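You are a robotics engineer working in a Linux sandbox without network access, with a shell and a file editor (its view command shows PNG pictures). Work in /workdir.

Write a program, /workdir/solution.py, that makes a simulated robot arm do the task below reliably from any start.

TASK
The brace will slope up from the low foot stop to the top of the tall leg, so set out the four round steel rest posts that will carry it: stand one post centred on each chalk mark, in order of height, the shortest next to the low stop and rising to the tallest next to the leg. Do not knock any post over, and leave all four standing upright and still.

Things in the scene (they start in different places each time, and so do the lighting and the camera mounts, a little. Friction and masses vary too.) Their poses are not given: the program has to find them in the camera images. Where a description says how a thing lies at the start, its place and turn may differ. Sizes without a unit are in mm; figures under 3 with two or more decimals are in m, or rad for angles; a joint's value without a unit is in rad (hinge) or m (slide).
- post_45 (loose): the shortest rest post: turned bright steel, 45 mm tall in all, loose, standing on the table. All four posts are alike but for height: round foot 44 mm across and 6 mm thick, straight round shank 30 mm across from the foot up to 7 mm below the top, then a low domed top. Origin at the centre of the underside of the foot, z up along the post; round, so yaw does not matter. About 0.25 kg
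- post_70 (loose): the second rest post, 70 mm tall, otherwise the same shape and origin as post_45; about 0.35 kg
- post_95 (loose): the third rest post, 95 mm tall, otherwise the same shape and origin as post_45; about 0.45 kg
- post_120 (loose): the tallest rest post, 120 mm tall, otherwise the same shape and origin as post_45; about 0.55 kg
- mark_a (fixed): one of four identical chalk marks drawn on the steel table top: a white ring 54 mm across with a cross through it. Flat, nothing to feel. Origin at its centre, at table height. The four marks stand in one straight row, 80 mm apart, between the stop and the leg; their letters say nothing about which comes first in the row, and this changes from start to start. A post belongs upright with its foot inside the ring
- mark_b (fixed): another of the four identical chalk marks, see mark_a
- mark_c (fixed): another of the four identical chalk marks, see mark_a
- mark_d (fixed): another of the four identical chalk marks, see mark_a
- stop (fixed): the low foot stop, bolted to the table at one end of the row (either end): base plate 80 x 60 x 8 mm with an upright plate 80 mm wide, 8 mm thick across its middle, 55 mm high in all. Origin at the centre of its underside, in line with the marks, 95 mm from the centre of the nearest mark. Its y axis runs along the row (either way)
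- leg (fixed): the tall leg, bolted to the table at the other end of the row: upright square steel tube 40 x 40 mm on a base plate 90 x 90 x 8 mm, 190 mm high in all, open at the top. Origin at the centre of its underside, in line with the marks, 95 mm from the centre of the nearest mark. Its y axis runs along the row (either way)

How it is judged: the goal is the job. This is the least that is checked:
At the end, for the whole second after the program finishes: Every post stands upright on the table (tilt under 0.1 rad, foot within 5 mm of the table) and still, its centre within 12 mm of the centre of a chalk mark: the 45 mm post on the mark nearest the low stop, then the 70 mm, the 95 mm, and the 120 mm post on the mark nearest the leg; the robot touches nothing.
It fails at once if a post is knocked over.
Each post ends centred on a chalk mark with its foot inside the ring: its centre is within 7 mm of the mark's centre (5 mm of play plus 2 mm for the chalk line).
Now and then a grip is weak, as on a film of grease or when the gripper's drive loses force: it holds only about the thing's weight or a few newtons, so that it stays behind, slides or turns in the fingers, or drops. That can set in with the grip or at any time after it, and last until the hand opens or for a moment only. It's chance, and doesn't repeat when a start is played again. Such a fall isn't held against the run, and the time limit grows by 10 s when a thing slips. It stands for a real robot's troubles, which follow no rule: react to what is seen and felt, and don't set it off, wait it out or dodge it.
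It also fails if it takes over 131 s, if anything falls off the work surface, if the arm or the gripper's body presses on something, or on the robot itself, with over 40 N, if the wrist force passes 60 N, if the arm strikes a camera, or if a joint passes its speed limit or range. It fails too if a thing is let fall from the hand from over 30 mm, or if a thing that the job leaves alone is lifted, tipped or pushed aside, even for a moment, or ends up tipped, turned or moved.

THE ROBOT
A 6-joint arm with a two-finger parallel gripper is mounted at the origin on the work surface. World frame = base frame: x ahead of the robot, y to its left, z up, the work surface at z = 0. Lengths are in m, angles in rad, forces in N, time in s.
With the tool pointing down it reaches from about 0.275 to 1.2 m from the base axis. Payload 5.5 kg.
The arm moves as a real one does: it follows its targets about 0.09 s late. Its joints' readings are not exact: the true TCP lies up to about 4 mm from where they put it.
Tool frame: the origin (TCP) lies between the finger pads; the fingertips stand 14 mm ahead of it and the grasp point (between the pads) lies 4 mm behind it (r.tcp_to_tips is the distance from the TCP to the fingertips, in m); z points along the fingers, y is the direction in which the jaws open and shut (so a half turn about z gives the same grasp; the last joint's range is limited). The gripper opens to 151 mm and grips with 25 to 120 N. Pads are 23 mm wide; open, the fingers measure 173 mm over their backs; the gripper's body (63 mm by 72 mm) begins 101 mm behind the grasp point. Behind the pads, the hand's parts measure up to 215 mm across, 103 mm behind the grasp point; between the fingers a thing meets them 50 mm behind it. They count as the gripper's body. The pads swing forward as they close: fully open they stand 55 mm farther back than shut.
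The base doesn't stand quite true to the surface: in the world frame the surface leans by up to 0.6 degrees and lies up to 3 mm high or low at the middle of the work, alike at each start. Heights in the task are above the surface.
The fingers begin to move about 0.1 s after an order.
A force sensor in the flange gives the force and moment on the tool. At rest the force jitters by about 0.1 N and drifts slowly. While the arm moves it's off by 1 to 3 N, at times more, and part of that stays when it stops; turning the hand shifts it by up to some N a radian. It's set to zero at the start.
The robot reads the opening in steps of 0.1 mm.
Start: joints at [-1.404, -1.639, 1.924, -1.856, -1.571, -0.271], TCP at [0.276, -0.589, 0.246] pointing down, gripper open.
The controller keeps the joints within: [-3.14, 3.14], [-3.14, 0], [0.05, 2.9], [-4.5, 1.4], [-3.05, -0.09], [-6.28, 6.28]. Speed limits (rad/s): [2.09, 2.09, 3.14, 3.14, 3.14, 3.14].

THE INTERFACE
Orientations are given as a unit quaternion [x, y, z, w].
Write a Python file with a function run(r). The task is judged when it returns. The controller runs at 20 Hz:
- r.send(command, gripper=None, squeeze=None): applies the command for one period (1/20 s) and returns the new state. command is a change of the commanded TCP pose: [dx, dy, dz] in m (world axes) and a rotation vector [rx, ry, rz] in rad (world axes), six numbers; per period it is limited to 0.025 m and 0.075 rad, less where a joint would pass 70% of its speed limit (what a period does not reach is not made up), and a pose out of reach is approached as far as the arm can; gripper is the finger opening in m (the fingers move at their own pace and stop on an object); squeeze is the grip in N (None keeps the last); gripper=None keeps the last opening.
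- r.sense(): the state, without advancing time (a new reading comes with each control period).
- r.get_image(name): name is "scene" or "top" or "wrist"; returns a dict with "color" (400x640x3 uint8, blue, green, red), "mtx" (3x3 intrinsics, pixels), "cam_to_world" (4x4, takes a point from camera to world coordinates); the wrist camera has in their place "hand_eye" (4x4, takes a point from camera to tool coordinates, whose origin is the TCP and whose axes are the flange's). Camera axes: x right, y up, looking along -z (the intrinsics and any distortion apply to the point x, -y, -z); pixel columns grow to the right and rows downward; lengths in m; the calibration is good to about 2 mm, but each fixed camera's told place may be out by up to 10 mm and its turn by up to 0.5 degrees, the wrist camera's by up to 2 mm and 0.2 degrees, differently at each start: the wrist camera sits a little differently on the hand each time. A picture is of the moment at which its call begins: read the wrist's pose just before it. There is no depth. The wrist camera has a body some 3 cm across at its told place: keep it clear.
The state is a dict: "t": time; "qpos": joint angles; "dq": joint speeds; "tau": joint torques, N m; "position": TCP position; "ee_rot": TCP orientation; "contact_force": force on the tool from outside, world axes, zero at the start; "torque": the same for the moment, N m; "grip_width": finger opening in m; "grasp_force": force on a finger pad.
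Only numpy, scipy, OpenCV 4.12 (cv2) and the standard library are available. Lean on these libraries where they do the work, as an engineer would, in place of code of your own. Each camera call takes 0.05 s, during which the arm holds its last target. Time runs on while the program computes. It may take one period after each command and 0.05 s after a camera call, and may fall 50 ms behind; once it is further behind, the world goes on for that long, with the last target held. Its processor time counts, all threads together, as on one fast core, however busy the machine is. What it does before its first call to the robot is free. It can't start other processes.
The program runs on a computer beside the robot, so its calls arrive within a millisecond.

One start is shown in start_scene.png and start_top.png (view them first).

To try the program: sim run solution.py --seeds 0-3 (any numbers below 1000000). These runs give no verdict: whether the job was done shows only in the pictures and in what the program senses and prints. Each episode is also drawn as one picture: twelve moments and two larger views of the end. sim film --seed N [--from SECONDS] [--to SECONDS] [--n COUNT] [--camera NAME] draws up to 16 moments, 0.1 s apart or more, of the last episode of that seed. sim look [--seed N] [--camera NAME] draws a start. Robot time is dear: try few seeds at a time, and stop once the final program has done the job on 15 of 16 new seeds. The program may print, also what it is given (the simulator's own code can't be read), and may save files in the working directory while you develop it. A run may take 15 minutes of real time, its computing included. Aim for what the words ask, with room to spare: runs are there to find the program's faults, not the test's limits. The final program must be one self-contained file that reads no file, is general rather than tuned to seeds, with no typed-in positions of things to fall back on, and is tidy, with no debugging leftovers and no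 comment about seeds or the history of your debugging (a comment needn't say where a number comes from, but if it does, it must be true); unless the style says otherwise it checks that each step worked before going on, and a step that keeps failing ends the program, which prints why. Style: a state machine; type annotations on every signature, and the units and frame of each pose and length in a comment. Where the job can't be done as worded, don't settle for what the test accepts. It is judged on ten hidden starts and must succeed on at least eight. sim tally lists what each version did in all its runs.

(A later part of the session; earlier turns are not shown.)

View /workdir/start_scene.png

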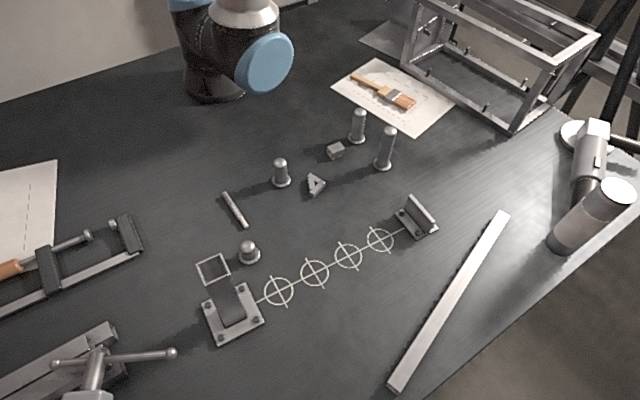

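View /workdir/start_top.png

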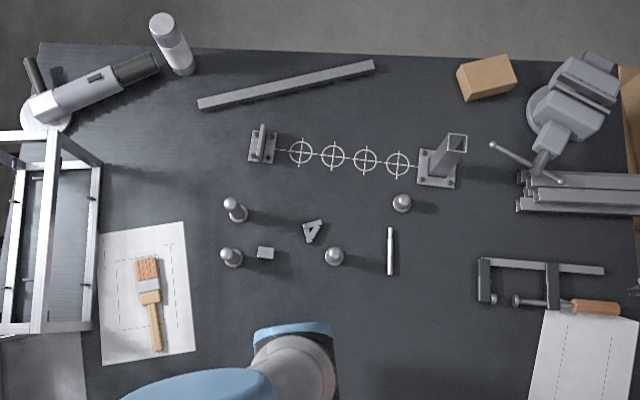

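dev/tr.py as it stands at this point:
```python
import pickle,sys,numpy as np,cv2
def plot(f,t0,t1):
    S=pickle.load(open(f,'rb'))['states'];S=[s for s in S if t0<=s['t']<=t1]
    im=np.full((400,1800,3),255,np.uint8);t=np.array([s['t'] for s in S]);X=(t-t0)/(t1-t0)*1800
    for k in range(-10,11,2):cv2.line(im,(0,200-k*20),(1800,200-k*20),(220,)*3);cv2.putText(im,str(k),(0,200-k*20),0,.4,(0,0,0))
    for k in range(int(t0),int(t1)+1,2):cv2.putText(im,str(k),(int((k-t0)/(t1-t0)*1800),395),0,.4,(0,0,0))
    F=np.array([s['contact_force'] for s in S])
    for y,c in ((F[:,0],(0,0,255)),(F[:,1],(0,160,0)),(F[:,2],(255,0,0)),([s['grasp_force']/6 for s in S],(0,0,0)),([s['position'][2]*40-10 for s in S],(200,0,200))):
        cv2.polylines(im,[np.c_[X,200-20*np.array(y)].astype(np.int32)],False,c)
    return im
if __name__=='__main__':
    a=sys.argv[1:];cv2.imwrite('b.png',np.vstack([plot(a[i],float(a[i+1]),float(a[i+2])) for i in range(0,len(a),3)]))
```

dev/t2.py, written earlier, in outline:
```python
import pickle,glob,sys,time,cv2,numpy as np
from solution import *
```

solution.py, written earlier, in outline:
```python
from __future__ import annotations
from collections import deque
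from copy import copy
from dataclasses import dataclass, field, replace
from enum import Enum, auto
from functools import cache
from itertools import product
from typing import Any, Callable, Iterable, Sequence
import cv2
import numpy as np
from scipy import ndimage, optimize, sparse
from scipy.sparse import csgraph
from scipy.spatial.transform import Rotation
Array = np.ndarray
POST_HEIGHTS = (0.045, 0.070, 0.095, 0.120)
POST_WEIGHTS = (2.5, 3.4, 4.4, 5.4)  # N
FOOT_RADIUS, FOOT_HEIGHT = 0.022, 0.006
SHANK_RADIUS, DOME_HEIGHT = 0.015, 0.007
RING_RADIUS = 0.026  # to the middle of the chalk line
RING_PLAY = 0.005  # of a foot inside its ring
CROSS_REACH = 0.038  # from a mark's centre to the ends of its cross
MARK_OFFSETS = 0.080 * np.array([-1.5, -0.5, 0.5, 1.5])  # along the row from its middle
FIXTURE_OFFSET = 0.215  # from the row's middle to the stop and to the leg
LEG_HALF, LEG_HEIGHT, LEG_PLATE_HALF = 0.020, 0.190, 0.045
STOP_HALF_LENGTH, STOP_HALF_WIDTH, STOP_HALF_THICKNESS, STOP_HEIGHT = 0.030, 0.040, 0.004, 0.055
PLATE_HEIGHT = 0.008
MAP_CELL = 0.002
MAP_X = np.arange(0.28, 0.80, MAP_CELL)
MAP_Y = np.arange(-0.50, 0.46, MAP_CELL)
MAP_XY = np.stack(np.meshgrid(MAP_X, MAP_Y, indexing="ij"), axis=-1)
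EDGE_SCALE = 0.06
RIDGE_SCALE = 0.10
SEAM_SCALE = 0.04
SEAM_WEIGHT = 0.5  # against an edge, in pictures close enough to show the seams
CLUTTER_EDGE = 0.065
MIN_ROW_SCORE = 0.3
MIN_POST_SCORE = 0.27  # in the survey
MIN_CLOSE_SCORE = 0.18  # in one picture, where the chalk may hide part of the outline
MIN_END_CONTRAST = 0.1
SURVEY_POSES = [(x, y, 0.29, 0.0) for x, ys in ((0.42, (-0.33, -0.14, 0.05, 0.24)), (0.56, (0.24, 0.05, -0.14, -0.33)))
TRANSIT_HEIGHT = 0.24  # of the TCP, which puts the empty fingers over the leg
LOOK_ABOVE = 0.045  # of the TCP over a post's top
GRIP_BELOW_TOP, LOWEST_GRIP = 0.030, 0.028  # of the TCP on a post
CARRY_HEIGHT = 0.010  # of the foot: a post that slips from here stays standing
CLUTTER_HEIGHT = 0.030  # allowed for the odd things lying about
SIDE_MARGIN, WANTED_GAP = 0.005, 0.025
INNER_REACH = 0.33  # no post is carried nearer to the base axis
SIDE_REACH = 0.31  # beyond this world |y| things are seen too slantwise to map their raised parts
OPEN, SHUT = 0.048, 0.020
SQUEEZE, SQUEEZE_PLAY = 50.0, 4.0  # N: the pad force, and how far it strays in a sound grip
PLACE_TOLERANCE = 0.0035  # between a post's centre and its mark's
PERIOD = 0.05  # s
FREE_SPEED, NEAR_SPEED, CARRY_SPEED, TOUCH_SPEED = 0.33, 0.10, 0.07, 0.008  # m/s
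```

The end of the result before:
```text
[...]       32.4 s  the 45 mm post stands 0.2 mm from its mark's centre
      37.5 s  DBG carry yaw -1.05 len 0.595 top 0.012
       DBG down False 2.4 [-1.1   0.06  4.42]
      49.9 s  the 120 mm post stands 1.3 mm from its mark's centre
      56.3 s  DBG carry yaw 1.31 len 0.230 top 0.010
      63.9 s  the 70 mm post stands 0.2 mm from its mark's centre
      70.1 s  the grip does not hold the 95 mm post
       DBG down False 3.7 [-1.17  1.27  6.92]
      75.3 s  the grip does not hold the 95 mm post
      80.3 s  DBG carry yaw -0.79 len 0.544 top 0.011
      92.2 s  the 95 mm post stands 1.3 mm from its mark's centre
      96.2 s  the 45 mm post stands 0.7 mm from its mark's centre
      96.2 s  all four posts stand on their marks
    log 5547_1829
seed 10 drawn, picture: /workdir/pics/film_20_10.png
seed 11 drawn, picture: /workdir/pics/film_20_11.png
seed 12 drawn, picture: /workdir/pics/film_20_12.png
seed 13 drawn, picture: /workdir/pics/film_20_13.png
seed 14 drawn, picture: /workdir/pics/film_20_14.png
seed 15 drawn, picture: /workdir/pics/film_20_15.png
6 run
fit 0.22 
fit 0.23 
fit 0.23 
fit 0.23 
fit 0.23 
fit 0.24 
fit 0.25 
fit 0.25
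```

```bash
cd /workdir; python3 dev/tr.py data/run_8b80* 48 62 data/run_5547* 68 82 data/run_0593* 46 62 data/run_0593* 78 88
cat > dev/t7.py <<'E'
from t2 import *
import solution as S
S.MIN_POST_SCORE=0
np.set_printoptions(precision=1,suppress=True,linewidth=200)
for f in sorted(glob.glob('data/run*')):
    L=pickle.load(open(f,'rb'))['imgs'];V=[mk(d) for d in L[:8]]
    row=find_row(V);[v.ignore_chalk(row) for v in V];posts=find_posts(V,row.middle[2]);sc=Scene(row,posts,None)
    P=np.vstack([row.marks()[[0,3]],[p.base for p in posts]])
    print(f[9:13],sc.plane*1e3,' '.join('(%.2f %.2f z%.1f r%.1f)'%(p[0],p[1],p[2]*1e3,(p-sc.on_table(p))[2]*1e3) for p in P))
L=pickle.load(open(glob.glob('data/run_8b80*')[0],'rb'))['imgs']
for ig in (0,1):
    V=[mk(d) for d in L[-8:]];row=find_row(V)
    if ig:[v.ignore_chalk(row) for v in V]
    posts=find_posts(V,row.middle[2]);print(row)
    for p,m in zip(posts,row.marks()):print((p.base-m)*1e3,np.array([post_scorer(V,Post(h,0,p.base))(shifts(.002,.001)).max() for h in POST_HEIGHTS])*100)
    print('other %.2f'%max(post_scorer(V,Post(h,0,c))(shifts(.003,.0015)).max() for h in POST_HEIGHTS for c in foot_candidates(V,row.middle[2]) if min(np.linalg.norm(c-p.base) for p in posts)>.01))
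E
python3 dev/t7.py
```

View /workdir/b.png

```text
0593 [ -1.6   9.7 -11. ] (0.62 0.10 z-2.2 r0.3) (0.56 -0.13 z-1.1 r-0.5) (0.38 0.19 z-3.7 r2.2) (0.33 0.33 z-10.3 r-2.4) (0.42 -0.13 z-0.5 r1.4) (0.40 -0.36 z-0.6 r-0.9)
2fc4 [-0.8 -0.3 -8.9] (0.68 -0.04 z0.3 r0.1) (0.62 0.19 z-2.0 r-0.1) (0.41 -0.36 z3.2 r0.1) (0.47 0.20 z-2.0 r-0.1) (0.44 -0.09 z0.7 r0.0) (0.56 0.17 z-1.7 r-0.0)
5547 [-0.5  2.6 -9.5] (0.63 -0.10 z0.1 r-0.6) (0.59 0.14 z-1.0 r0.7) (0.43 0.27 z-4.1 r-0.8) (0.44 0.09 z-1.4 r0.2) (0.53 -0.20 z1.5 r0.1) (0.38 -0.31 z2.2 r0.2)
6515 [-0.3  0.7 -7.9] (0.62 -0.14 z0.1 r-0.5) (0.60 0.10 z-0.9 r0.4) (0.35 0.38 z-4.0 r-0.4) (0.46 -0.01 z-0.2 r0.3) (0.49 -0.26 z1.7 r0.2) (0.47 -0.12 z0.4 r0.1)
8b80 [-1.7 -2.8 -5.8] (0.57 0.00 z-1.4 r-0.4) (0.57 0.24 z-2.1 r0.3) (0.46 0.02 z-0.9 r-0.1) (0.44 0.15 z-1.5 r-0.0) (0.46 -0.09 z0.1 r0.2) (0.47 -0.39 z1.8 r0.2)
973a [ 0.3  1.5 -7. ] (0.56 0.10 z-0.6 r-0.0) (0.60 -0.14 z1.2 r0.1) (0.52 0.38 z-2.7 r-0.1) (0.49 -0.02 z0.2 r0.1) (0.43 0.07 z-0.6 r-0.1) (0.47 -0.30 z2.0 r-0.0)
ae9f [ -0.8   1.7 -11.9] (0.67 0.07 z-2.2 r-0.1) (0.64 -0.17 z0.1 r-0.4) (0.50 -0.11 z0.1 r0.5) (0.38 0.21 z-5.2 r-0.9) (0.41 -0.36 z2.9 r0.4) (0.59 0.18 z-2.6 r1.0)
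Row(middle=array([ 0.6,  0.1, -0. ]), angle=np.float64(1.5433213346357575), slope=np.float64(-0.0028627196582749824))
[ 3.3 -1.9 -3. ] [29.  20.2 16.7 15. ]
[0.7 0.7 1.7] [24.5 33.5 21.7 19.1]
[ 0.9  2.6 -3.2] [19.6 19.9 30.7 20.7]
[-0.4  1.3 -0.8] [23.1 20.9 21.6 31.2]
other 0.22
Row(middle=array([ 0.6,  0.1, -0. ]), angle=np.float64(1.5433213346357575), slope=np.float64(-0.0028627196582749824))
[  -9.4 -490.7   -5.2] [25.6 13.5  8.3 10.4]
[0.5 1.  1.1] [13.1 20.8 10.3 10.3]
[ 1.3  1.7 -0.9] [10.1  9.7 19.5 10.4]
[ 0.2  1.1 -0.7] [11.1 10.8 12.  22.4]
other 0.17
```

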